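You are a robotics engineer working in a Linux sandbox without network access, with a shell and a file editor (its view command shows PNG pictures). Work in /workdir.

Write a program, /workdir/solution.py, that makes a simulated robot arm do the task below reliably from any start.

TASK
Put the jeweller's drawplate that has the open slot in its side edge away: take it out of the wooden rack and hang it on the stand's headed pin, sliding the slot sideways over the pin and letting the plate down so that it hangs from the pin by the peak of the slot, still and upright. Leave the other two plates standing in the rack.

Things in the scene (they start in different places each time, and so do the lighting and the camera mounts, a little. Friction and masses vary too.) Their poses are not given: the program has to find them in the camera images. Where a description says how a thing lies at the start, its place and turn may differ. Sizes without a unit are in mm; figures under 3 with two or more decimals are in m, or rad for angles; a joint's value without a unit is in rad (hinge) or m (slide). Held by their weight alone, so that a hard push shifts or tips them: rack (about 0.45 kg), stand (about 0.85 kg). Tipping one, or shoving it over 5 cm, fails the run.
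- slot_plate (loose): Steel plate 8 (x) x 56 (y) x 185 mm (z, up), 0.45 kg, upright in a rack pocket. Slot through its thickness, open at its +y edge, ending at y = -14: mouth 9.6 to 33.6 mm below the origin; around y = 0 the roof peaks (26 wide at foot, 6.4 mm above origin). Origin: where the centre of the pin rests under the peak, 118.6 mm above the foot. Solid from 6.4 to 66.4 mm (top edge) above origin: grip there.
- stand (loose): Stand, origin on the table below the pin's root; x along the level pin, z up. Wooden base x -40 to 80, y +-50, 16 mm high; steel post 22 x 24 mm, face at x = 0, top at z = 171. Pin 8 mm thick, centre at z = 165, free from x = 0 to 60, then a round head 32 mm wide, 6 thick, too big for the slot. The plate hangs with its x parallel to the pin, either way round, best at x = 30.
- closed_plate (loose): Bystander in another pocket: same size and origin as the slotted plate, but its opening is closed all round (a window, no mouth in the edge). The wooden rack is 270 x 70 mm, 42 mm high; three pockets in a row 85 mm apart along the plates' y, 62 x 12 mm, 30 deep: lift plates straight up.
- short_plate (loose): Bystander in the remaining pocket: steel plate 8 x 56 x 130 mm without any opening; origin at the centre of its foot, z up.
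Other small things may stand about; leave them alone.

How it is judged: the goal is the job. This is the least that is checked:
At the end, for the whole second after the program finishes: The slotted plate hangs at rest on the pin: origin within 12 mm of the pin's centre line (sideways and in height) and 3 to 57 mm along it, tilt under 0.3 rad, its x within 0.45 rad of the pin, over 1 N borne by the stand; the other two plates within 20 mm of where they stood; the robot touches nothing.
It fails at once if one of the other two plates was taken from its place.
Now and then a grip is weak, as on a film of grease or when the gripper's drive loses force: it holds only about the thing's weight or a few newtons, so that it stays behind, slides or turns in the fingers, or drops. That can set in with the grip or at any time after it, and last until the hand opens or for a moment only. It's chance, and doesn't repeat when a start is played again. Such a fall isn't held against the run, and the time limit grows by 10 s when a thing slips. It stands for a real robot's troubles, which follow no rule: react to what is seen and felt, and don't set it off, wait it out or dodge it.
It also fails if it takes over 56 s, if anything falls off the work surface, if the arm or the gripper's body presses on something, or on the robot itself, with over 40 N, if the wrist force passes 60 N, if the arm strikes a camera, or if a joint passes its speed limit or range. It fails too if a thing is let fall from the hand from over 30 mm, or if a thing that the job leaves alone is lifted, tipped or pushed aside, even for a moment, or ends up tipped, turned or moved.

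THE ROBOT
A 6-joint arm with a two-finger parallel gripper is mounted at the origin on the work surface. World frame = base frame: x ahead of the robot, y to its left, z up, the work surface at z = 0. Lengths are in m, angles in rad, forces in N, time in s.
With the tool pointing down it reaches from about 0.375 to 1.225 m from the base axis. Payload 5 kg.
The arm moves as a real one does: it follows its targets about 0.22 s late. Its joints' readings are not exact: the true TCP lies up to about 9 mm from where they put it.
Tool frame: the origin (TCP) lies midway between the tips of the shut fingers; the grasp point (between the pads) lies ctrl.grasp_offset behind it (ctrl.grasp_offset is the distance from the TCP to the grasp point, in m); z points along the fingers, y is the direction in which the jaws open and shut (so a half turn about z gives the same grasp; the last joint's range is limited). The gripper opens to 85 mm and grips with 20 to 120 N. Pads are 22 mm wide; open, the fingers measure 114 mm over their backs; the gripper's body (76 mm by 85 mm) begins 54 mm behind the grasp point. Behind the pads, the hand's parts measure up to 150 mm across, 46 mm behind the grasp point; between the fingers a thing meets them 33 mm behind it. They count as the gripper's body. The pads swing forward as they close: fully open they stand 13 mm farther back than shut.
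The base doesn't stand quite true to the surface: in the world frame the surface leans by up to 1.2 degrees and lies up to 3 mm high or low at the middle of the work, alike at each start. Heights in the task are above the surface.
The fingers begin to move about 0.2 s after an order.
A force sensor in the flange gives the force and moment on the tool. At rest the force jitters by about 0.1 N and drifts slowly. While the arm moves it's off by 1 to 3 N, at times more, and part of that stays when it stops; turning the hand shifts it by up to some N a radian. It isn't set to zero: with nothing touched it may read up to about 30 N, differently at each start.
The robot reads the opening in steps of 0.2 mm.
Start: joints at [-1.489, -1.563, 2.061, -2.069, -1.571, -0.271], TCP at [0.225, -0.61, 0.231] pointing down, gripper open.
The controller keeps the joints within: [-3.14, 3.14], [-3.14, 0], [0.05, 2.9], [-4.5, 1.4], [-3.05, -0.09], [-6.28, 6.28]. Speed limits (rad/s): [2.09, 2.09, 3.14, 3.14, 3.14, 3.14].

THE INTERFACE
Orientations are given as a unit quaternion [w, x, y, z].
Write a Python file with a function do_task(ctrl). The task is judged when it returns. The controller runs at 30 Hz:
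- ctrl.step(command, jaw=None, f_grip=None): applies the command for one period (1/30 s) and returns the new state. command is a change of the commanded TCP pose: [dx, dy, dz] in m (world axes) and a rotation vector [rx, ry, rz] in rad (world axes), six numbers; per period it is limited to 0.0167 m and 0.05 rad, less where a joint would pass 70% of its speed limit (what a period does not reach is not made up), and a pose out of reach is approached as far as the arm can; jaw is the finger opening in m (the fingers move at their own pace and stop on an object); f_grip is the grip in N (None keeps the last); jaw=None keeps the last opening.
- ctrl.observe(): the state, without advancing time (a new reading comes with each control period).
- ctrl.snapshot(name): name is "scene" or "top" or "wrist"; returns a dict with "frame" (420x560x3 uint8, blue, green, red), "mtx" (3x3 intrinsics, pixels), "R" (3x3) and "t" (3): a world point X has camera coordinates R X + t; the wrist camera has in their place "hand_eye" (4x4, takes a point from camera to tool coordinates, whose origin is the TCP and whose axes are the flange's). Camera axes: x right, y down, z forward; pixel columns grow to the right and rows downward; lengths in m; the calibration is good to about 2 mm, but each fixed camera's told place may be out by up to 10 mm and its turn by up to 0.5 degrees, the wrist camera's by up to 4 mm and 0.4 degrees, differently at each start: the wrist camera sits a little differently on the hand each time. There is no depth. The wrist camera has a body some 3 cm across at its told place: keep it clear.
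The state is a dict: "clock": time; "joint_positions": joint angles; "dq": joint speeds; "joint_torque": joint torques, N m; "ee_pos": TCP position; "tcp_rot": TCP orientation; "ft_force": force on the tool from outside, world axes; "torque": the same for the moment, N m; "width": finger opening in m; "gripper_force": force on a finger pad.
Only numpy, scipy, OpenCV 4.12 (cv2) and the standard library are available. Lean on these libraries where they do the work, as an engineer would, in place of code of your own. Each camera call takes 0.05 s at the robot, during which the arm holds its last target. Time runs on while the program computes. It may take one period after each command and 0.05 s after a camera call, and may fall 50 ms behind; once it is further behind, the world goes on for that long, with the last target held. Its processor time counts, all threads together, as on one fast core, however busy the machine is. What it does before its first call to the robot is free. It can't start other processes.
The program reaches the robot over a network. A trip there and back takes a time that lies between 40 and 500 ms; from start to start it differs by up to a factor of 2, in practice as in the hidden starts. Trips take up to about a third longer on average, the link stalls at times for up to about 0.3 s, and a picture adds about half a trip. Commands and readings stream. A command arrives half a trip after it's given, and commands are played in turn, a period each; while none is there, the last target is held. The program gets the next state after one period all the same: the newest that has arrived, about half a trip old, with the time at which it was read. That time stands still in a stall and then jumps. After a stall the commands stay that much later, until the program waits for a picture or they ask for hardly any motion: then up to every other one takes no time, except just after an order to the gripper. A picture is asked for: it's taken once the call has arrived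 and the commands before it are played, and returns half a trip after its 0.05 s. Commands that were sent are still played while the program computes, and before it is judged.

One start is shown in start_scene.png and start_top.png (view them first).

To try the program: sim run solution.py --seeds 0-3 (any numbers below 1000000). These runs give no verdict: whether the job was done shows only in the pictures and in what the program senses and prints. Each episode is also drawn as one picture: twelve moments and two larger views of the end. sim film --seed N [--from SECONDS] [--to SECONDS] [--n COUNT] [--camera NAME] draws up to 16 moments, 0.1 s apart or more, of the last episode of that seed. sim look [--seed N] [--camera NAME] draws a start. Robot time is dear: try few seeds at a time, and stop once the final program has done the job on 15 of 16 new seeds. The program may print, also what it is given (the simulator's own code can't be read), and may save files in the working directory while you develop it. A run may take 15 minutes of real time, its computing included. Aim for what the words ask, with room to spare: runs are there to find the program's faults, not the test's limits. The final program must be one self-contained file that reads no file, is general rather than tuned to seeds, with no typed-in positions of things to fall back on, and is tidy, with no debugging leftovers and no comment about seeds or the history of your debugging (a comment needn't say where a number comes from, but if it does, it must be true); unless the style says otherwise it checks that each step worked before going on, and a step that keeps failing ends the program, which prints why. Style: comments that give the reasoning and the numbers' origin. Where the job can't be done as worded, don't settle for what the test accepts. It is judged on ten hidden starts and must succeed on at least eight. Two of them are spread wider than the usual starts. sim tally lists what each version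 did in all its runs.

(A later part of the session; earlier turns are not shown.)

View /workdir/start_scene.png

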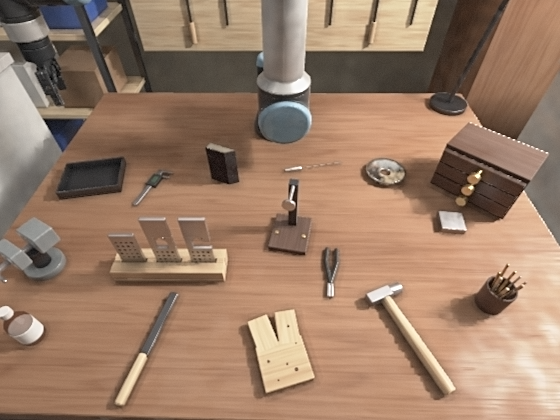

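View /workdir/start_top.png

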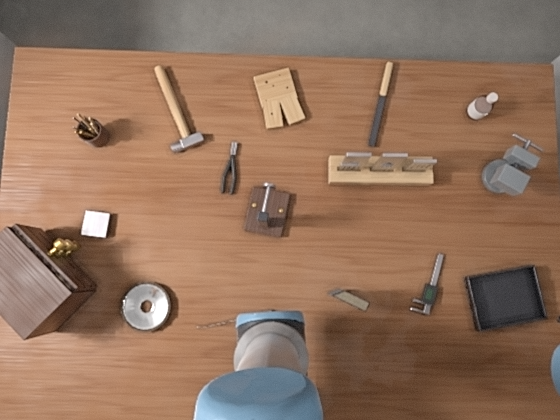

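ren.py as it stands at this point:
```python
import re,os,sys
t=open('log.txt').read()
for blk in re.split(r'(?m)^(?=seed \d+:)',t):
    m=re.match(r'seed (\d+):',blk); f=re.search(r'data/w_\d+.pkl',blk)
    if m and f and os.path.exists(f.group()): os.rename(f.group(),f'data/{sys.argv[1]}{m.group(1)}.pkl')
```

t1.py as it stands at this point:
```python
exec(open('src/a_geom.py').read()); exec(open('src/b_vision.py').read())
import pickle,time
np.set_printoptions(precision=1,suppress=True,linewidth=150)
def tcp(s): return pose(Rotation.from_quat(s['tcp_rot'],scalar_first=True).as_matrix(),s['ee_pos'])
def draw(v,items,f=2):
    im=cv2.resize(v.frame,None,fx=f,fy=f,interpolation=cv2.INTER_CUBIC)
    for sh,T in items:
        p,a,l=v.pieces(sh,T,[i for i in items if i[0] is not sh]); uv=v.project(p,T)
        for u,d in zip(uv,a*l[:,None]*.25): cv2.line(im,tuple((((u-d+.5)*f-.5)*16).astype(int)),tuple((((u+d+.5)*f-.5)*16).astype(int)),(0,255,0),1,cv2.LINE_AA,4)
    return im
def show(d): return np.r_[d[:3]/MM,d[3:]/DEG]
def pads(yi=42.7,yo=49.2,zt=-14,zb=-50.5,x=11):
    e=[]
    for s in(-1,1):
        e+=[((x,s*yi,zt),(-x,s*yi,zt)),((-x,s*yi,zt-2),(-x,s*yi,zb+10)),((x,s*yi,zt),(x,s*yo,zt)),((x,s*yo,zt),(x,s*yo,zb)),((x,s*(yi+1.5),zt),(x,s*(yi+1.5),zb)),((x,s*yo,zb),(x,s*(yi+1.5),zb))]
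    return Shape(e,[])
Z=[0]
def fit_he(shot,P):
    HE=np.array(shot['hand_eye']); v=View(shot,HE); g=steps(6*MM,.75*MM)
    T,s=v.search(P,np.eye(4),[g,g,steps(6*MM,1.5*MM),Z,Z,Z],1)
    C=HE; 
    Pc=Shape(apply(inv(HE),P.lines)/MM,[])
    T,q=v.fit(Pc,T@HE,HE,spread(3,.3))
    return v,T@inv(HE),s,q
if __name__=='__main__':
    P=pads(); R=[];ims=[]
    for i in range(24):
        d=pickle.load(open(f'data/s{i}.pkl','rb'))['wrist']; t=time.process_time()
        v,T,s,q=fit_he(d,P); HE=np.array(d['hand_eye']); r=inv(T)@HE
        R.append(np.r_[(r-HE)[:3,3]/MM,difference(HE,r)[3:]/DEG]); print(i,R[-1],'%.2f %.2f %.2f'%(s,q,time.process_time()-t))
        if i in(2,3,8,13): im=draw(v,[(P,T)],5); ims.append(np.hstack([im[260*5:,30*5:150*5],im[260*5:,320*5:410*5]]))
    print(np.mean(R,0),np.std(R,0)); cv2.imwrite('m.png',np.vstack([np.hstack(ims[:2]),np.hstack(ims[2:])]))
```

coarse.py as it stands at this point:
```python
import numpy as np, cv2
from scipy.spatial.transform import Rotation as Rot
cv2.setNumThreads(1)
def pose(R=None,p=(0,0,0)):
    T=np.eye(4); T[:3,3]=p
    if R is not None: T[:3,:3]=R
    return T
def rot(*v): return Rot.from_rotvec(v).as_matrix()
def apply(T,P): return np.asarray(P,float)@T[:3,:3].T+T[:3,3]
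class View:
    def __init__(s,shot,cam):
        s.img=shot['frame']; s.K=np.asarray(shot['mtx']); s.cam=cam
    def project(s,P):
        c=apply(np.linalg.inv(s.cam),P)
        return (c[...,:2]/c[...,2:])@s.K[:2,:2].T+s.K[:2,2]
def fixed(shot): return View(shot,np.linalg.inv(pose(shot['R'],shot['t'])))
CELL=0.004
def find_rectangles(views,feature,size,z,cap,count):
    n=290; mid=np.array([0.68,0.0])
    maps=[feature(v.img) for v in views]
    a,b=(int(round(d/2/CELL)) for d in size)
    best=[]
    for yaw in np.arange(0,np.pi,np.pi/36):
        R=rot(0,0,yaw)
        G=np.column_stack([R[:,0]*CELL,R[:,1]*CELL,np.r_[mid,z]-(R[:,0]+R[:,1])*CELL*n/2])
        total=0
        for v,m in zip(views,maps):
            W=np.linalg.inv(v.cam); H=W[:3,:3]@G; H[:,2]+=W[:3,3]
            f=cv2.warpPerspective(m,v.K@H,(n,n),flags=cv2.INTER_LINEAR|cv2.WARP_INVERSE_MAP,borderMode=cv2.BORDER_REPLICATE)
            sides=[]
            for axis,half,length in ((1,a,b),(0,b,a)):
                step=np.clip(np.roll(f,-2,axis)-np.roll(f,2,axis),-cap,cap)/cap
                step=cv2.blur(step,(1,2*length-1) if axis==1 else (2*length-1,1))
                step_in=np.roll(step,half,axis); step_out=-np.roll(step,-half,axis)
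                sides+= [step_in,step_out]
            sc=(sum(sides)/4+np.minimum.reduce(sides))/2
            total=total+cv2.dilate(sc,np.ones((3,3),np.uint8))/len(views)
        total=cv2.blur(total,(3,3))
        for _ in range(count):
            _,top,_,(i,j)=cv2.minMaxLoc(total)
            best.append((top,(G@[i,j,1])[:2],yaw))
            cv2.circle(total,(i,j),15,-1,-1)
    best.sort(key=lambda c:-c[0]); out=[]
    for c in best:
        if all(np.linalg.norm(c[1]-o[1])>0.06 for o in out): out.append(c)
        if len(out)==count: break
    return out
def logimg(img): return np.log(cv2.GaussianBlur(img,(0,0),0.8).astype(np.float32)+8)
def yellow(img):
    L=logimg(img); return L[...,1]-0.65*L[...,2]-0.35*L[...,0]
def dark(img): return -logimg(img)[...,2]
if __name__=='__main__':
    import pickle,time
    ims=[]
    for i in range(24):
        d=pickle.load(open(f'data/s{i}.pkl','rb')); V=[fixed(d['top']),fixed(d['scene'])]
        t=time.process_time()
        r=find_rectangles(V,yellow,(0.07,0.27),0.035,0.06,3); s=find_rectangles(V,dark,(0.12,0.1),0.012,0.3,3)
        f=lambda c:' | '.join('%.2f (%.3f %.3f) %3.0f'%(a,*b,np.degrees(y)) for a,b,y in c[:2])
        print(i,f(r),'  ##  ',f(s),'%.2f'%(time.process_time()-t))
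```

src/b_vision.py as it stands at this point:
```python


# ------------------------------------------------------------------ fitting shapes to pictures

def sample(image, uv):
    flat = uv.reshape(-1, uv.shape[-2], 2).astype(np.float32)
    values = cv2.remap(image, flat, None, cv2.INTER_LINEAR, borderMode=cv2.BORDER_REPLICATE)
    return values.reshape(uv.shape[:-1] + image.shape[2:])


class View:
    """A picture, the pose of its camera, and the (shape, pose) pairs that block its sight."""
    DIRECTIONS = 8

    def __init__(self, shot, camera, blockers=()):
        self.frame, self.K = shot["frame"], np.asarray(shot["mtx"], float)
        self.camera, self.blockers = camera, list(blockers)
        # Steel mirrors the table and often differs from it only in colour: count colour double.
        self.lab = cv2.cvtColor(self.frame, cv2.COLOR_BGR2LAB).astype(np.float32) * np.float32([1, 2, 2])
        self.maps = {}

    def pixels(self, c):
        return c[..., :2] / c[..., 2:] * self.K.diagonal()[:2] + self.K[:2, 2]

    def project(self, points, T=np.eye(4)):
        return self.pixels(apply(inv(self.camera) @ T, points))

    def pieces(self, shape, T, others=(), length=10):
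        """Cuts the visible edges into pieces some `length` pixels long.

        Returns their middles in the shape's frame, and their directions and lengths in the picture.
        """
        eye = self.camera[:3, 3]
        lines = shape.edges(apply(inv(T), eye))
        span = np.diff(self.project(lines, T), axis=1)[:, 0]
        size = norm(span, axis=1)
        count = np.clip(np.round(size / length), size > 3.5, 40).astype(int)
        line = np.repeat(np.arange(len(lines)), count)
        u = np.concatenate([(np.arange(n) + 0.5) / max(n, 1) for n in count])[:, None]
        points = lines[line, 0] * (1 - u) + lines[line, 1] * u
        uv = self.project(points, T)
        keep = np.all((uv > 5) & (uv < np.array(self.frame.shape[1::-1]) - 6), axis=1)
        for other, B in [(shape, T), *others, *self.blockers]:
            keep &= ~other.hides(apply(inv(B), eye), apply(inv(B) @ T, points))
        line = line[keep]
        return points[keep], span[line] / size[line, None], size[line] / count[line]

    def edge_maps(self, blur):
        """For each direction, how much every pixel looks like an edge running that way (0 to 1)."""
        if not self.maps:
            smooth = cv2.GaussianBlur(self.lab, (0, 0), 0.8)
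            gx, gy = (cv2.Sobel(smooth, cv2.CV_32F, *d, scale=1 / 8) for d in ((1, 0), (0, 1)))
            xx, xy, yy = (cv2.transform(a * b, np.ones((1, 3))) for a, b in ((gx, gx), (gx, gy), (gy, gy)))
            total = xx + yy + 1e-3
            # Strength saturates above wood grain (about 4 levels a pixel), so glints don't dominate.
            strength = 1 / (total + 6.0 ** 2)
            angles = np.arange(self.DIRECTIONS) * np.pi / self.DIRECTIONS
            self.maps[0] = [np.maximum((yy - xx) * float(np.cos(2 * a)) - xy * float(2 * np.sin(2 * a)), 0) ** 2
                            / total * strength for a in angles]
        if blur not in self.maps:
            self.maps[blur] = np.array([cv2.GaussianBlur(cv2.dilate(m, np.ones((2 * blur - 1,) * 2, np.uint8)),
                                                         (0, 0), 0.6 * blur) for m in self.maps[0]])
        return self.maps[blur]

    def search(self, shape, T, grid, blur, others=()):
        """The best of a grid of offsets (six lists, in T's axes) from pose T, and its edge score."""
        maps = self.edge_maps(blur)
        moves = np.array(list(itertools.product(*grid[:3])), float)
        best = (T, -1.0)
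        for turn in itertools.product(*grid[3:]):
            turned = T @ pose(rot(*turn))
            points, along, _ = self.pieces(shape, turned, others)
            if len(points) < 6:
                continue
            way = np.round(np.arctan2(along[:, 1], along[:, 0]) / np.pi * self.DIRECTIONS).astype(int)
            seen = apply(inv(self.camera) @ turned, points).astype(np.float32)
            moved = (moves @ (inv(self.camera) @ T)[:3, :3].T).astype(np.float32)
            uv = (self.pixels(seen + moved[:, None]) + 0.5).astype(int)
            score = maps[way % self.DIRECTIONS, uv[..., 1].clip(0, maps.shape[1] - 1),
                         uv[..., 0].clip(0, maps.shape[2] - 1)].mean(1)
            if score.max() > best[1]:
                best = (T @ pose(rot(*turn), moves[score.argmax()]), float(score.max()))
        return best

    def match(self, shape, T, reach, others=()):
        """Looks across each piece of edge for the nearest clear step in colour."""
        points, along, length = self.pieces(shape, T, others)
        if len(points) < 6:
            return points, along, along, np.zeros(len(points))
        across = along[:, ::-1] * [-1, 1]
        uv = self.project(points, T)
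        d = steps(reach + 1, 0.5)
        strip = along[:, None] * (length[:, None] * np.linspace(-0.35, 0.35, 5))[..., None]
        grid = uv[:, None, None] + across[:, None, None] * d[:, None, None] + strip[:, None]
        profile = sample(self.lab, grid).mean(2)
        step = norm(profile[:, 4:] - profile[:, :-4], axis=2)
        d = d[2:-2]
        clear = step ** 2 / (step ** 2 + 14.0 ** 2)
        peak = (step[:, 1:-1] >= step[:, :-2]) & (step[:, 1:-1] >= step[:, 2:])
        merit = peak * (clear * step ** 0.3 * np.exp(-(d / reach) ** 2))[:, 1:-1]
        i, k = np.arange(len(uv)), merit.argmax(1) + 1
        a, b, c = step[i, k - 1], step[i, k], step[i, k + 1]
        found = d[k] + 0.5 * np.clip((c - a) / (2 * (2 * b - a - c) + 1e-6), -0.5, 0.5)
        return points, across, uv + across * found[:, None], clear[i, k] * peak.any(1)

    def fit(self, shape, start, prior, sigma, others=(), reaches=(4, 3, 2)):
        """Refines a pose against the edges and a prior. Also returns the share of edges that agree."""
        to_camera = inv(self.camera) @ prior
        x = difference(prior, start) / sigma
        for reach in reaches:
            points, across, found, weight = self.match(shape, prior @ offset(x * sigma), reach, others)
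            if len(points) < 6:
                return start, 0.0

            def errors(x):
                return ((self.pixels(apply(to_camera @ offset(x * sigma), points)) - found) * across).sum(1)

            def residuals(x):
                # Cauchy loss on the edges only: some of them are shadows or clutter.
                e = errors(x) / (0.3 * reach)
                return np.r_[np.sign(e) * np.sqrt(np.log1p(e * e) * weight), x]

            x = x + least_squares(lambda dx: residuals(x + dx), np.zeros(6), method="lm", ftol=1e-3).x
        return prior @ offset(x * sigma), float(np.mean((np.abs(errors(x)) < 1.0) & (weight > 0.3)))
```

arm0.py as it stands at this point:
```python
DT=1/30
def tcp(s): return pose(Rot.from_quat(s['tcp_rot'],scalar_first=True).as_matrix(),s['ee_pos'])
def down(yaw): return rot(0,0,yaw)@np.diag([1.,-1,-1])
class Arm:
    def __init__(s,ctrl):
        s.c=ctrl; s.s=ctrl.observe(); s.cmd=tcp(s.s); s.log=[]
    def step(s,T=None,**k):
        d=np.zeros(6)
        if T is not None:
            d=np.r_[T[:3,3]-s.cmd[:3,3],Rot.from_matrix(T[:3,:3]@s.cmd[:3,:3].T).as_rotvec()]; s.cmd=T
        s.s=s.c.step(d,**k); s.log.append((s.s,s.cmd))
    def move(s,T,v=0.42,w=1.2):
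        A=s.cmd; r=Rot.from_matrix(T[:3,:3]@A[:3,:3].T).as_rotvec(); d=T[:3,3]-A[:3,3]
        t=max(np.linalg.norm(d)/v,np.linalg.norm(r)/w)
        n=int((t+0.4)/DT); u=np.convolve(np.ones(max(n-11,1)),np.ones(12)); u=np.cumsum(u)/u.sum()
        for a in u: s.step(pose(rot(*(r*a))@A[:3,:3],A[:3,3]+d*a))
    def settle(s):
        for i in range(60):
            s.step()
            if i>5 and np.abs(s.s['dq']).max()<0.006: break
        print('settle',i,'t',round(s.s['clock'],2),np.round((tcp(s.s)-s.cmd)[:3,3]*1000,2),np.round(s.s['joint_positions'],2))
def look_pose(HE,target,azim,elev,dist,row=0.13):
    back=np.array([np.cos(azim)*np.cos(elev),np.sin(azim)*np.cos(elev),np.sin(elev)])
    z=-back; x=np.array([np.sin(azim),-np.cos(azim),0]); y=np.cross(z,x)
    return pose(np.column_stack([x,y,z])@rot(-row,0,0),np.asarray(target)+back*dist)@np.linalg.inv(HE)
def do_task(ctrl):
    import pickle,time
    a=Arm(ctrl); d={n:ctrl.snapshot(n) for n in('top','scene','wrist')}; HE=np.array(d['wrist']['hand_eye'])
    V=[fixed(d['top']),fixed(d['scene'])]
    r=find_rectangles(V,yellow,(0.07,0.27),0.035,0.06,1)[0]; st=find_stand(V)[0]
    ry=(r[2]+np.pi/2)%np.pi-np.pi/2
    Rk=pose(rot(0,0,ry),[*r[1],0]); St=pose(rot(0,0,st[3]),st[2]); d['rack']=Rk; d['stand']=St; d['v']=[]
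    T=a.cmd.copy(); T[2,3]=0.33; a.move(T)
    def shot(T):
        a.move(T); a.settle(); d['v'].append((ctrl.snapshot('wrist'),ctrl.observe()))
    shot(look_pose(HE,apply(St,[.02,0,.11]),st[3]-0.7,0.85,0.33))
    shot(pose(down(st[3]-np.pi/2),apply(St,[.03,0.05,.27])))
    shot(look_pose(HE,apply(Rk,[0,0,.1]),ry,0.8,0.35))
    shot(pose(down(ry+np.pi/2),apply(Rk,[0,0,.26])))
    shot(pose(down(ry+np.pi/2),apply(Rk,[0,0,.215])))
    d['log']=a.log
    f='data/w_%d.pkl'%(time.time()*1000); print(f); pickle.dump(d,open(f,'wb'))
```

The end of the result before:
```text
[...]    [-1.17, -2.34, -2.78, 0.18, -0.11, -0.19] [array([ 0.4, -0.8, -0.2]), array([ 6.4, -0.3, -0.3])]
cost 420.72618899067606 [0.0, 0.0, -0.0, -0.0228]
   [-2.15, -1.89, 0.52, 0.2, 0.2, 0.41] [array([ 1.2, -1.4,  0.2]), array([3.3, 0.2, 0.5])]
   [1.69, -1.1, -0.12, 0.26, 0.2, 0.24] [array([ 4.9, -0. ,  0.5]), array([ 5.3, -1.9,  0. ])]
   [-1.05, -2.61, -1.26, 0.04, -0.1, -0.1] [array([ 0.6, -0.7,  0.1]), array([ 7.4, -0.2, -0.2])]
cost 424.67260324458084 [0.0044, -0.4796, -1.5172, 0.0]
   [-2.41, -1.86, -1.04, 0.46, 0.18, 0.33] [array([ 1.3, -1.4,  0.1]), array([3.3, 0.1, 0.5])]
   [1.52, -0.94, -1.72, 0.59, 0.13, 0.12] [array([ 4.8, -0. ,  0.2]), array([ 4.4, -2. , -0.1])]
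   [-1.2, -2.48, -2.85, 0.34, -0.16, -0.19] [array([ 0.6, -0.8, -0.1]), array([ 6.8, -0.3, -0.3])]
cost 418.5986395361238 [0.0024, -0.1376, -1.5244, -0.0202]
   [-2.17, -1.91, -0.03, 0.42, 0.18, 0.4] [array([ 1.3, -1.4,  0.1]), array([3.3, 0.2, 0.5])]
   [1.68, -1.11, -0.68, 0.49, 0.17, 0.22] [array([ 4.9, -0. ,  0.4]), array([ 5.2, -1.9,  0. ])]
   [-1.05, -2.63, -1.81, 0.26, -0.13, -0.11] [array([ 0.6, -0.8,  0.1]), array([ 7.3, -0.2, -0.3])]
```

```bash
cd /workdir; python3 - <<'E'
s=open('src/a_geom.py').read()
s+='''
# The open fingers in the tool frame. The pads are 22 mm wide by the task description; the other
# figures of their outline were fitted to wrist pictures, averaged over many camera mountings.
PADS = Shape([[(x, side * y, z) for x, y, z in edge] for side in (-1, 1) for edge in (
    ((11, 42.7, -14.6), (-11, 42.7, -14.6)), ((-11, 42.7, -20), (-11, 42.7, -42)),
    ((11, 42.7, -18.7), (11, 49.1, -18.7)), ((11, 49.1, -18.7), (11, 49.1, -52.2)),
    ((11, 44.0, -18.7), (11, 44.0, -52.2)), ((11, 49.1, -52.2), (11, 44.0, -52.2)))], [])


def fingers(width):
    """Generous boxes round the pads and their links, to mask them out of wrist pictures."""
    half = width / MM / 2
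    tip = 1 - 13 * (width / 0.085) ** 2
    return Shape([], [solid for s in (-1, 1) for solid in (
        box((-12, 12), (s * (half - 0.5), s * (half + 16)), (tip - 45, tip)),
        box((-20, 20), (s * max(half - 15, 5), s * (half + 40)), (-100, tip - 36)))])
'''
open('src/a_geom.py','w').write(s)
s=open('src/b_vision.py').read()
s=s[:s.index('    def fit(')]
s=s.replace('''class View:
    """A picture, the pose of its camera, and the (shape, pose) pairs that block its sight."""
    DIRECTIONS = 8

    def __init__(self, shot, camera, blockers=()):
        self.frame, self.K = shot["frame"], np.asarray(shot["mtx"], float)
        self.camera, self.blockers = camera, list(blockers)
''','''class Body:
    """Something whose pose is being estimated: a first guess in its parent's frame, plus a correction.

    The correction x is counted in standard deviations; a zero deviation fixes that coordinate.
    A body without a parent stands in the world, or rides on the tool if `carried`.
    """

    def __init__(self, shape, guess, sigma, parent=None, carried=False):
        self.shape, self.guess, self.sigma = shape, guess, sigma
        self.parent, self.carried = parent, carried
        self.set(np.zeros(6))

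    def set(self, x):
        self.x, self.local = x, self.guess @ offset(x * self.sigma)

    def base(self, tool):
        return self.parent.pose() if self.parent else tool if self.carried else np.eye(4)

    def pose(self, tool=None):
        return self.base(tool) @ self.local

    def put(self, T, tool=None):
        d = difference(self.base(tool) @ self.guess, T)
        self.set(np.divide(d, self.sigma, out=np.zeros(6), where=self.sigma > 0))


class View:
    """A picture, its camera (a Body), and the tool's pose and opening when it was taken."""
    DIRECTIONS = 8

    def __init__(self, shot, mount, tool=None, width=None):
        self.frame, self.K = shot["frame"], np.asarray(shot["mtx"], float)
        self.mount, self.tool = mount, tool
        self.blockers = [] if width is None else [(fingers(width), tool)]
''').replace('''    def pixels(self, c):''','''    @property
    def camera(self):
        return self.mount.pose(self.tool)

    def pixels(self, c):''').replace('''        for other, B in [(shape, T), *others, *self.blockers]:''','''        for other, B in [(shape, T), *others, *(self.blockers if shape is not PADS else ())]:''')
s+='''
class Sighting:
    """The edges of one body as found in one view."""

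    def __init__(self, view, body, hidden_by=()):
        self.view, self.body, self.hidden_by = view, body, hidden_by

    def rematch(self, reach):
        view = self.view
        others = [(b.shape, b.pose(view.tool)) for b in self.hidden_by]
        self.points, self.across, self.found, self.weight = view.match(
            self.body.shape, self.body.pose(view.tool), reach, others)

    def errors(self):
        return ((self.view.project(self.points, self.body.pose(self.view.tool)) - self.found) * self.across).sum(1)

    def agreement(self):
        """The share of the body's visible edges that lie within a pixel of an edge in the picture."""
        return float(np.sum((np.abs(self.errors()) < 1) & (self.weight > 0.3)) / max(len(self.points), 6))


def adjust(bodies, new, old=(), reaches=(4, 2.5, 2)):
    """Bundle adjustment: moves the bodies to fit their first guesses and all sightings at once."""
    free = np.concatenate([b.sigma > 0 for b in bodies])

    def residuals(change):
        x = start.copy()
        x[free] += change
        for body, part in zip(bodies, x.reshape(-1, 6)):
            body.set(part)
        e = np.concatenate([s.errors() for s in (*new, *old)]) / (0.3 * reach)
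        # Cauchy loss, on the edges only: some of them are shadows or clutter.
        return np.r_[np.sign(e) * np.sqrt(np.log1p(e * e) * weight), x[free]]

    for reach in reaches:
        for sighting in new:
            sighting.rematch(reach)
        weight = np.concatenate([s.weight for s in (*new, *old)])
        start = np.concatenate([b.x for b in bodies])
        residuals(least_squares(residuals, np.zeros(free.sum()), method="lm", ftol=3e-3).x)


def lock_on(view, shape, T, reach=28 * MM, turn=9 * DEG):
    """Coarse-to-fine search for a thing standing on the table, from the fixed cameras' estimate."""
    wide, fine = steps(reach, 4 * MM), steps(4 * MM, 1.3 * MM)
    T, _ = view.search(shape, T, [wide, wide, steps(12 * MM, 6 * MM), [0], [0], steps(turn, 3 * DEG)], 3)
    return view.search(shape, T, [fine, fine, steps(6 * MM, 2 * MM), [0], [0], steps(2 * DEG, DEG)], 1)


def openness(view, T):
    """How much the plate at T differs, where the mouth would be, from its own solid face nearby.

    Behind a mouth one sees the slot's floor and the table; on a closed side, the same steel.
    """
    x = 4 * np.sign(apply(inv(T), view.camera[:3, 3])[0])

    def colours(heights):
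        points = [(x, y, z) for y in (18, 20, 22, 24) for z in heights]
        return sample(view.lab, view.project(np.array(points) * MM, T))

    mouth = colours(np.linspace(-30, -13, 9))
    solid = [np.median(colours(z), axis=0) for z in ((-5, -2, 1), (-37, -38, -39))]
    return float(np.mean(np.min([norm(mouth - c, axis=1) for c in solid], axis=0)))
'''
open('src/b_vision.py','w').write(s)
E
cat > src/c_coarse.py <<'E'


# ------------------------------------------------------------------ first look, with the fixed cameras

CELL = 4 * MM                             # about two pixels on the table
WORK_MIDDLE, WORK_CELLS = (0.68, 0.0), 290  # a disc 1.16 m across, in front of the robot


def yellowness(frame):
    """High on the rack's pale wood. A colour ratio, so shadows hardly change it."""
    b, g, r = cv2.split(np.log(cv2.GaussianBlur(frame, (0, 0), 0.8).astype(np.float32) + 8))
    return g - 0.65 * r - 0.35 * b


def drabness(frame):
    """Minus (red - blue): -1 on the table, about -0.6 on the stand's base, near 0 on steel."""
    warmth = frame[..., 2].astype(np.float32) - frame[..., 0]
    h, w = warmth.shape
    return -warmth / max(np.median(warmth[h // 4:-h // 4, w // 4:-w // 4]), 1)


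def find_rectangles(views, feature, size, height, contrast, count):
    """Level rectangles inside which `feature` is higher on all four sides: (score, centre, yaw)."""
    images = [feature(v.frame) for v in views]
    a, b = (int(round(d / 2 / CELL)) for d in size)
    found = []
    for yaw in np.arange(-90, 90, 5) * DEG:
        u, v, _ = rot(0, 0, yaw).T * CELL
        to_world = np.column_stack([u, v, np.r_[WORK_MIDDLE, height] - (u + v) * WORK_CELLS / 2])
        total = 0
        for view, image in zip(views, images):
            W = inv(view.camera)
            H = view.K @ (W[:3, :3] @ to_world + np.outer(W[:3, 3], [0, 0, 1]))
            flat = cv2.warpPerspective(image, H, (WORK_CELLS,) * 2, borderMode=cv2.BORDER_REPLICATE,
                                       flags=cv2.INTER_LINEAR | cv2.WARP_INVERSE_MAP)
            sides = []
            for axis, half, window in ((1, a, (1, 2 * b - 1)), (0, b, (2 * a - 1, 1))):
                rise = np.clip((np.roll(flat, -2, axis) - np.roll(flat, 2, axis)) / contrast, -1, 1)
                rise = cv2.blur(rise, window)
                sides += [np.roll(rise, half, axis), -np.roll(rise, -half, axis)]
            score = (sum(sides) / 4 + np.minimum.reduce(sides)) / 2
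            # Dilated, as the cameras' told poses disagree by a cell or two.
            total = total + cv2.dilate(score, np.ones((3, 3), np.uint8)) / len(views)
        total = cv2.blur(total, (3, 3))
        for _ in range(count):
            _, top, _, cell = cv2.minMaxLoc(total)
            found.append((top, (to_world @ [*cell, 1]) * [1, 1, 0], yaw))
            cv2.circle(total, cell, 15, -1, -1)
    best = []
    for candidate in sorted(found, key=lambda c: -c[0]):
        if len(best) < count and all(norm(candidate[1] - other[1]) > 15 * CELL for other in best):
            best.append(candidate)
    return best


def rack_candidates(views):
    """Poses of the rack, best first, with its x pointing away from the robot."""
    found = find_rectangles(views, yellowness, (0.07, 0.27), 0.035, 0.06, 3)
    return [pose(rot(0, 0, yaw + np.pi * (rot(0, 0, yaw)[:, 0] @ centre < 0)), centre)
            for _, centre, yaw in found if norm(centre) > 0.3]


def stand_candidates(views):
    """Poses of the stand, best first: a drab base with a still drabber post and pin above it."""
    t = np.linspace(-0.8, 0.8, 6)

    def rim(margin, z):
        return [[(20 + (60 + margin) * sx + 60 * u * abs(sy), (50 + margin) * sy + 50 * u * abs(sx), z) for u in t]
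                for sx, sy in ((1, 0), (-1, 0), (0, 1), (0, -1))]

    def steel(gap):
        return ([[(25 + 35 * u, s * 16 * gap, 165) for u in t] for s in (-1, 1)]
                + [[(-11, s * 28 * gap, 115 + 60 * u) for u in t] for s in (-1, 1)])

    # Eight rows of points on the stand, and eight just beside them, about the middle of the base.
    pairs = (np.array([rim(-7, 16) + steel(0), rim(12, 8) + steel(1)]) - [20, 0, 0]) * MM
    yaws = np.arange(-180, 180, 5) * DEG
    turned = np.array([pairs.reshape(-1, 3) @ rot(0, 0, yaw).T for yaw in yaws])
    moves = np.array(box(steps(3 * CELL, CELL), steps(3 * CELL, CELL), [0]))
    images = [drabness(v.frame) for v in views]
    found = []
    for _, centre, _ in find_rectangles(views, drabness, (0.11, 0.11), 0.012, 0.2, 8):
        scores = []
        for view, image in zip(views, images):
            uv = view.project(turned + centre)[:, None] + (view.project(centre + moves) - view.project(centre))[:, None]
            value = sample(image, uv).reshape(len(yaws), len(moves), 2, -1)
            scores.append(np.clip((value[:, :, 0] - value[:, :, 1]) / 0.3, -1, 1).mean(2) - 100 * (moves ** 2).sum(1))
        by_yaw = np.max(scores, axis=2).mean(0)
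        k = np.argmax(by_yaw + np.roll(by_yaw, 1) + np.roll(by_yaw, -1))
        centre = centre + np.mean([moves[s[k].argmax()] for s in scores], axis=0)
        found.append((by_yaw[k], pose(rot(0, 0, yaws[k]), centre) @ shift(-20 * MM, 0, 0)))
    return [T for _, T in sorted(found, key=lambda c: -c[0])[:3]]
E
cat > src/d_arm.py <<'E'


# ------------------------------------------------------------------ the arm

DT = 1 / 30


def jaw_heading(T):
    """The tool's turn about the vertical: 0 with the jaws' axis along y and the camera in front."""
    return np.arctan2(T[0, 1], -T[1, 1])


class Arm:
    def __init__(self, ctrl):
        self.ctrl = ctrl
        self.state = ctrl.observe()
        self.target = self.tool

    @property
    def tool(self):
        return pose(Rotation.from_quat(self.state["tcp_rot"], scalar_first=True).as_matrix(), self.state["ee_pos"])

    @property
    def clock(self):
        return self.state["clock"]

    def step(self, T=None, **gripper):
        T = self.target if T is None else T
        turn = Rotation.from_matrix(T[:3, :3] @ self.target[:3, :3].T).as_rotvec()
        self.state = self.ctrl.step(np.r_[T[:3, 3] - self.target[:3, 3], turn], **gripper)
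        self.target = T

    def move(self, *goals, speed=0.42, spin=1.3, ramp=10, until=None):
        """Moves through the goals with rounded corners. Returns True if `until()` stopped it.

        The default rates stay under the controller's limits, so no part of a command is lost.
        Turns about the vertical never pass through a half turn, which keeps the last joint in range.
        """
        poses = [self.target, *goals]
        yaws = [jaw_heading(T) for T in poses]
        upright = inv(np.diag([1.0, -1, -1]))
        knots = np.array([np.r_[T[:3, 3], yaw, Rotation.from_matrix(rot(0, 0, -yaw) @ T[:3, :3] @ upright).as_rotvec()]
                          for T, yaw in zip(poses, yaws)])
        legs = np.diff(knots, axis=0)
        times = np.r_[0, np.cumsum(np.maximum(norm(legs[:, :3], axis=1) / speed,
                                              norm(legs[:, 3:], axis=1) / spin) + 1e-6)]
        t = np.arange(2 - ramp, times[-1] / DT + ramp) * DT
        path = np.column_stack([np.convolve(np.interp(t, times, k), np.ones(ramp) / ramp, "valid") for k in knots.T])
        for q in path:
            self.step(pose(rot(0, 0, q[3]) @ rot(*q[4:]) @ upright, q[:3]))
            if until and until():
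                return True
        return False

    def settle(self):
        """Waits until the arm rests. Returns whether it rests on its target."""
        resting_since = self.clock
        for _ in range(90):
            self.step()
            error, speed = difference(self.target, self.tool), np.abs(self.state["dq"]).max()
            if norm(error[:3]) < 0.7 * MM and norm(error[3:]) < 0.2 * DEG and speed < 0.012:
                return True
            if speed > 0.012:
                resting_since = self.clock
            # Longer than the longest trip plus the arm's lag: no command is still under way.
            if self.clock - resting_since > 0.9:
                break
        return False

    def go(self, *goals, **how):
        """A move in free space, to rest. What the controller cut off is made up for."""
        self.move(*goals, **how)
        for _ in range(2):
            if self.settle():
                return
            self.target = self.tool
            self.move(goals[-1], speed=0.15, spin=0.6)
        if not self.settle():
            raise Failure("the arm cannot reach %s" % goals[-1][:3, 3].round(3))

    def jaws(self, width, force=None):
        """Orders an opening and waits until the fingers have got there or have stopped on something."""
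        self.step(jaw=width, f_grip=force)
        began = changed = self.clock
        last = self.state["width"]
        while self.clock - began < 3:
            self.step()
            now = self.state["width"]
            if abs(now - last) > 0.3 * MM:
                changed, last = self.clock, now
            started = changed > began or self.clock - began > 1
            if abs(now - width) < MM or (started and self.clock - changed > 0.2):
                return

    def force(self, periods=6):
        readings = []
        for _ in range(periods):
            self.step()
            readings.append(self.state["ft_force"])
        return np.mean(readings, axis=0)
E
cat > src/e_task.py <<'E'


# ------------------------------------------------------------------ the job

OPEN, AJAR = 0.085, 0.034
GRIP = 100
SAFE_Z = 0.30
HALF_TURN = pose(rot(0, 0, np.pi))


class Job:
    def __init__(self, ctrl):
        self.ctrl, self.arm = ctrl, Arm(ctrl)
        self.sightings = []

    def say(self, text):
        print("%5.1f s  %s" % (self.arm.clock, text))

    def fixed_views(self):
        shots = [self.ctrl.snapshot(name) for name in ("top", "scene")]
        return [View(s, Body(None, inv(pose(s["R"], s["t"])), np.zeros(6))) for s in shots]

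    def look(self):
        shot = self.ctrl.snapshot("wrist")
        self.arm.state = self.ctrl.observe()
        return View(shot, self.mount, self.arm.tool, self.arm.state["width"])

    def viewpoint(self, target, azimuth, elevation, distance):
        back = rot(0, 0, azimuth) @ rot(0, -elevation, 0) @ [1, 0, 0]
        right = rot(0, 0, azimuth) @ [0, -1, 0]
        R = np.column_stack([right, np.cross(-back, right), -back]) @ rot(-6 * DEG, 0, 0)
        return pose(R, target + back * distance) @ inv(self.mount.local)

    def travel(self, goal):
        """To a pose over the things, staying above them on the way."""
        start = self.arm.target
        way = [shift(0, 0, SAFE_Z - T[2, 3]) @ T for T in (start, goal) if T[2, 3] < SAFE_Z - 0.04]
        self.arm.go(*way, goal)

    def add(self, bodies, *new):
        adjust(bodies, new, self.sightings)
        self.sightings += new

    def calibrate(self):
        shot = self.ctrl.snapshot("wrist")
        self.mount = Body(None, np.asarray(shot["hand_eye"], float), spread(2.3, 0.25), carried=True)
        view, grid = View(shot, self.mount, self.arm.tool), steps(7 * MM, 0.75 * MM)
        seen, _ = view.search(PADS, view.tool, [grid, grid, steps(6 * MM, 1.5 * MM), [0], [0], [0]], 1)
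        self.mount.put(view.tool @ inv(seen) @ view.camera, view.tool)
        pads = Sighting(view, Body(PADS, np.eye(4), np.zeros(6), carried=True))
        self.add([self.mount], pads)
        self.say("pads %.2f %s" % (pads.agreement(), (self.mount.x * self.mount.sigma / spread(1, 1)).round(2)))

    def on_table(self, shape, T):
        body = Body(shape, pose(rot(0, 0, heading(T)), T[:3, 3] * [1, 1, 0]) @ shift(0, 0, 0), spread((20, 20, 2), (0.15, 0.15, 5)), self.table)
        return body

    def run(self):
        arm = self.arm
        views = self.fixed_views()
        self.calibrate()
        racks, stands = rack_candidates(views), stand_candidates(views)
        self.table = Body(None, shift(*WORK_MIDDLE, 0), spread((0, 0, 6), (0.7, 0.7, 0)))
        def body(shape, T):
            b = Body(shape, inv(self.table.guess) @ pose(rot(0, 0, heading(T)), T[:3, 3] * [1, 1, 0]), spread((20, 20, 2), (0.15, 0.15, 5)), self.table)
            b.put(T)
            return b
        T = stands[0]
        self.travel(self.viewpoint(apply(T, [0.02, 0, 0.10]), heading(T) - 0.6, 0.75, 0.33))
        view = self.look()
        found = [lock_on(view, STAND, G) for G in (T, T @ shift(0.04, 0, 0) @ HALF_TURN)]
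        self.stand = body(STAND, max(found, key=lambda f: f[1])[0])
        s = Sighting(view, self.stand)
        self.add([self.mount, self.table, self.stand], s)
        self.say("stand %s %.2f %s" % ([round(f[1], 2) for f in found], s.agreement(), fmt(self.stand.pose() @ shift(.03, 0, .165))))

        T = racks[0]
        self.travel(self.viewpoint(apply(T, [0, 0, 0.10]), heading(T), 0.75, 0.34))
        view = self.look()
        T, score = lock_on(view, RACK, T)
        self.rack = body(RACK, T)
        plates, g = [], steps(6 * MM, MM)
        for y in POCKETS:
            home = shift(0, y, POCKET_FLOOR - PLATE_FOOT)
            fits = [view.search(p, T @ home, [g, g, [0], [0], [0], [0]], 1, [(RACK, T)]) for p in (TALL_PLATE, SHORT_PLATE)]
            plates.append((fits[0][1] - fits[1][1], home, fits))
        short = np.argmin([p[0] for p in plates])
        self.plates = []
        for i, (_, home, fits) in enumerate(plates):
            b = Body(SHORT_PLATE if i == short else TALL_PLATE, home, spread((1.5, 2, 0.2), (0.4, 0.7, 1.5)), self.rack)
            b.put(fits[int(i == short)][0])
            self.plates.append(b)
        new = [Sighting(view, b, [o for o in (self.rack, *self.plates) if o is not b]) for b in (self.rack, *self.plates)]
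        self.add([self.mount, self.table, self.stand, self.rack, *self.plates], *new)
        self.say("rack %.2f %s %s" % (score, [round(s.agreement(), 2) for s in new], np.round([p[0] for p in plates], 2)))
        mouths = sorted(((openness(view, b.pose() @ F), i, k) for i, b in enumerate(self.plates) if i != short
                         for k, F in enumerate((np.eye(4), HALF_TURN))), reverse=True)
        self.say("mouths %s" % np.round(mouths, 1).tolist())
        plate = self.plates.pop(mouths[0][1])
        turn = HALF_TURN if mouths[0][2] else np.eye(4)
        self.plate = Body(SLOT_PLATE, plate.guess @ turn, plate.sigma, self.rack)
        self.plate.put(plate.pose() @ turn)
        s = next(s for s in new if s.body is plate)
        s.body = self.plate
        s.rematch(2)
        self.say("plate %.2f %s" % (s.agreement(), fmt(self.plate.pose())))

        grasp = pose(np.array([[0., 1, 0], [1, 0, 0], [0, 0, -1]]), (0, 0, PLATE_TOP - 24 * MM - self.ctrl.grasp_offset))
        self.travel(self.plate.pose() @ shift(0, 0, 0.06) @ grasp)
        view = self.look()
        arm.step(jaw=AJAR)
        new = [Sighting(view, self.rack, [self.plate, *self.plates]), Sighting(view, self.plate, [self.rack, *self.plates])]
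        self.add([self.mount, self.table, self.stand, self.rack, self.plate], *new)
        self.say("above %s %s" % ([round(s.agreement(), 2) for s in new], fmt(self.plate.pose())))
        self.say("rel %s" % (self.plate.x * self.plate.sigma / spread(1, 1)).round(2))
        arm.go(self.plate.pose() @ grasp, speed=0.15)
        f0 = arm.force()
        arm.jaws(0, GRIP)
        self.say("grip %s %s %s" % (arm.state["width"], arm.state["gripper_force"], (arm.force() - f0).round(1)))
        self.look()
        held = inv(grasp)
        arm.move(self.plate.pose() @ shift(0, 0, 0.04) @ grasp, speed=0.08)
        arm.settle()
        self.say("lift %s %s %s" % (arm.state["width"], arm.state["gripper_force"], (arm.force() - f0).round(1)))
        self.look()

        S = self.stand.pose()
        side = np.sign(apply(inv(S), self.rack.pose()[:3, 3])[1])
        gap = min(norm((b.pose()[:3, 3] - apply(S, [0.03, side * 0.05, 0]))[:2]) for b in self.plates)
        if gap < 0.11:
            side = -side
        turn = HALF_TURN if side > 0 else np.eye(4)
        def at(y, z):
            return self.stand.pose() @ shift(0.03, 0, PIN_Z) @ turn @ shift(0, -y, -z) @ inv(held)
        goal = at(0.05, MOUTH_Z)
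        up = lambda T: shift(0, 0, 0.375 - T[2, 3]) @ T
        arm.go(up(arm.target), up(goal), goal, speed=0.35)
        view = self.look()
        hand = Body(SLOT_PLATE, held, np.zeros(6), carried=True)
        s = Sighting(view, self.stand, [hand])
        self.add([self.mount, self.table, self.stand, self.rack], s)
        self.say("stand %.2f %s" % (s.agreement(), fmt(self.stand.pose() @ shift(.03, 0, .165))))
        self.say("mount %s table %s" % ((self.mount.x * self.mount.sigma / spread(1, 1)).round(2), fmt(self.table.pose())))
        arm.go(at(0.045, MOUTH_Z), speed=0.05)
        f0 = arm.force()
        arm.move(at(0, MOUTH_Z), speed=0.04, until=lambda: norm(arm.state["ft_force"] - f0) > 5)
        arm.settle()
        self.look()
        self.say("in %s" % (arm.force() - f0).round(1))
        arm.move(at(0, -0.005), speed=0.03)
        arm.settle()
        f0 = arm.force()
        hit = arm.move(at(0, 0.005), speed=0.005, ramp=2, until=lambda: arm.state["ft_force"][2] - f0[2] > 2)
        self.say("touch %s %s" % (hit, difference(at(0, 0), arm.tool)[:3] / MM))
        arm.step(arm.tool)
        self.say("load %s" % (arm.force(12) - f0).round(1))
        self.look()
        arm.jaws(AJAR)
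        self.look()
        arm.go(shift(0, 0, 0.07) @ arm.target, speed=0.15)
        self.look()


def fmt(T):
    return np.r_[T[:3, 3] / MM, Rotation.from_matrix(T[:3, :3]).as_euler("xyz") / DEG].round(1).tolist()


def do_task(ctrl):
    Job(ctrl).run()
E
cat > rec.py <<'E'


_do_task = do_task
class _Rec:
    def __init__(s, c): s.c, s.log, s.grasp_offset = c, [], c.grasp_offset
    def step(s, *a, **k): r = s.c.step(*a, **k); s.log.append(('step', (a, k), r)); return r
    def observe(s): r = s.c.observe(); s.log.append(('observe', None, r)); return r
    def snapshot(s, n): r = s.c.snapshot(n); s.log.append(('snapshot', n, r)); return r
def do_task(ctrl):
    import pickle, time, random
    r = _Rec(ctrl)
    f = 'data/w_%d.pkl' % random.SystemRandom().randrange(10**12); print(f)
    try: _do_task(r)
    finally: pickle.dump(r.log, open(f, 'wb'))
E
cat > go.sh <<'E'
cat src/*.py > solution.py; cat solution.py rec.py > dev.py
sim run dev.py --seeds $1 > log.txt; python3 ren.py r; grep -v 'data/w_\|printed:' log.txt
E
cat > shots.py <<'E'
import pickle,sys,cv2,numpy as np
L=pickle.load(open(f'data/r{sys.argv[1]}.pkl','rb')); I=[r['frame'] for k,a,r in L if k=='snapshot'][int(sys.argv[2]) if len(sys.argv)>2 else 3:]
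while len(I)%3: I.append(I[0]*0)
cv2.imwrite('m.png',np.vstack([np.hstack(I[i:i+3]) for i in range(0,len(I),3)]))
E
bash go.sh 3-5; python3 shots.py 3
```

View /workdir/m.png

```text
seed 3: ran (27.21 s, 1.19 s of it while the program computed)
  peaks (forces smoothed over 0.04 s; joint_speed as a share of its limit): {'wrist_N': 6.81, 'joint_speed': 0.43}
      0.0 s  pads 0.97 [-1.24 -0.03  0.76  0.08  0.15  0.08]
      3.0 s  stand [0.45, 0.21] 0.68 [532.2, -307.0, 167.9, -1.0, -1.5, -12.5]
      6.0 s  rack 0.61 [0.93, 0.88, 0.87, 0.8] [-0.31  0.34  0.27]
      6.0 s  mouths [[33.8, 1.0, 0.0], [7.8, 1.0, 1.0], [7.3, 2.0, 0.0], [6.5, 2.0, 1.0]]
      6.0 s  plate 0.86 [395.6, 281.5, 131.7, 0.0, -0.6, 3.3]
      9.0 s  above [0.94, 0.73] [397.0, 280.9, 131.1, 0.0, -1.6, 3.9]
      9.0 s  rel [-1.11 -1.27 -0.06  0.32 -0.64  0.1 ]
     11.4 s  grip 0.00696 98.21026682853699 [-0.2  0.5  2.2]
     13.0 s  lift 0.00696 97.27766990661621 [ 0.2  0.3 -5.4]
     18.0 s  stand 0.46 [532.9, -309.8, 168.8, -0.4, -1.3, -12.0]
     18.0 s  mount [-2.02  0.18  0.54  0.2   0.46  0.02] table [680.0, 0.0, 5.5, -0.4, -1.0, 0.0]
     21.2 s  in [-0.  -0.1 -0.1]
     23.3 s  touch True [ 0.03397251  0.16571242 -2.28995286]
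     23.8 s  load [-0.3 -0.9  5.5]
seed 4: ran (26.37 s, 1.8 s of it while the program computed)
  peaks (forces smoothed over 0.04 s; joint_speed as a share of its limit): {'wrist_N': 5.77, 'joint_speed': 0.5}
      0.0 s  pads 0.98 [-0.84  1.8  -3.71  0.12  0.03  0.15]
      4.4 s  stand [0.45, 0.23] 0.71 [541.1, 151.4, 166.2, -0.0, -1.2, -12.7]
      6.8 s  rack 0.50 [0.91, 0.82, 0.97, 0.87] [ 0.27 -0.4   0.24]
      6.8 s  mouths [[65.9, 0.0, 0.0], [3.2, 2.0, 1.0], [2.7, 0.0, 1.0], [2.2, 2.0, 0.0]]
      6.8 s  plate 0.89 [572.7, -204.3, 135.7, 0.2, -1.0, -23.2]
      9.8 s  above [0.93, 0.9] [573.0, -205.9, 135.5, 0.2, -1.9, -23.0]
      9.8 s  rel [-0.96  0.45 -0.18  0.1  -0.62 -0.06]
     12.2 s  grip 0.00696 97.79756784439087 [ 0.3 -0.1  1.5]
     13.9 s  lift 0.00696 97.30985641479492 [ 0.1  0.  -4.5]
     17.0 s  stand 0.43 [541.0, 149.9, 165.9, -0.4, -1.3, -12.2]
     17.0 s  mount [-1.62  2.4  -3.99  0.38  0.4   0.27] table [680.0, 0.0, 4.9, -0.6, -1.2, 0.0]
     20.2 s  in [-0.   0.1 -0.2]
     22.4 s  touch True [-0.09128006 -0.2106404  -2.20419546]
     22.8 s  load [-0.2 -1.7  1.8]
seed 5: ran (27.53 s, 1.18 s of it while the program computed)
  peaks (forces smoothed over 0.04 s; joint_speed as a share of its limit): {'wrist_N': 5.83, 'joint_speed': 0.34}
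      0.0 s  pads 1.00 [-1.86  2.97 -1.69 -0.03 -0.02 -0.23]
      3.7 s  stand [0.42, 0.28] 0.67 [693.4, -228.7, 172.0, -0.9, -1.8, -17.8]
      6.6 s  rack 0.47 [0.98, 0.82, 0.96, 0.79] [-0.28  0.22  0.19]
      6.6 s  mouths [[63.8, 2.0, 0.0], [3.6, 2.0, 1.0], [2.6, 1.0, 0.0], [2.1, 1.0, 1.0]]
      6.6 s  plate 0.86 [393.7, 380.7, 131.0, 0.2, -1.0, -16.1]
      9.7 s  above [0.93, 0.79] [394.8, 379.7, 131.1, 0.2, -1.0, -15.5]
      9.7 s  rel [-0.35 -0.93  0.12  0.34 -0.04 -0.02]
     12.0 s  grip 0.00696 98.15645098686218 [0.6 0.5 1.3]
     13.6 s  lift 0.00696 97.34425663948059 [ 0.3 -0.2 -4.8]
     18.2 s  stand 0.64 [694.9, -230.9, 173.4, -0.9, -1.1, -17.7]
     18.2 s  mount [-1.95  2.73 -1.54 -0.13  0.08 -0.08] table [680.0, 0.0, 6.3, -0.7, -0.7, 0.0]
     21.3 s  in [ 0.3 -0.2 -0. ]
     23.7 s  touch True [-0.17791954  0.19328114 -0.54309044]
     24.2 s  load [0.4 1.3 1.4]
seed 3 drawn, picture: /workdir/pics/film_30_3.png
seed 4 drawn, picture: /workdir/pics/film_30_4.png
seed 5 drawn, picture: /workdir/pics/film_30_5.png
3 run
```

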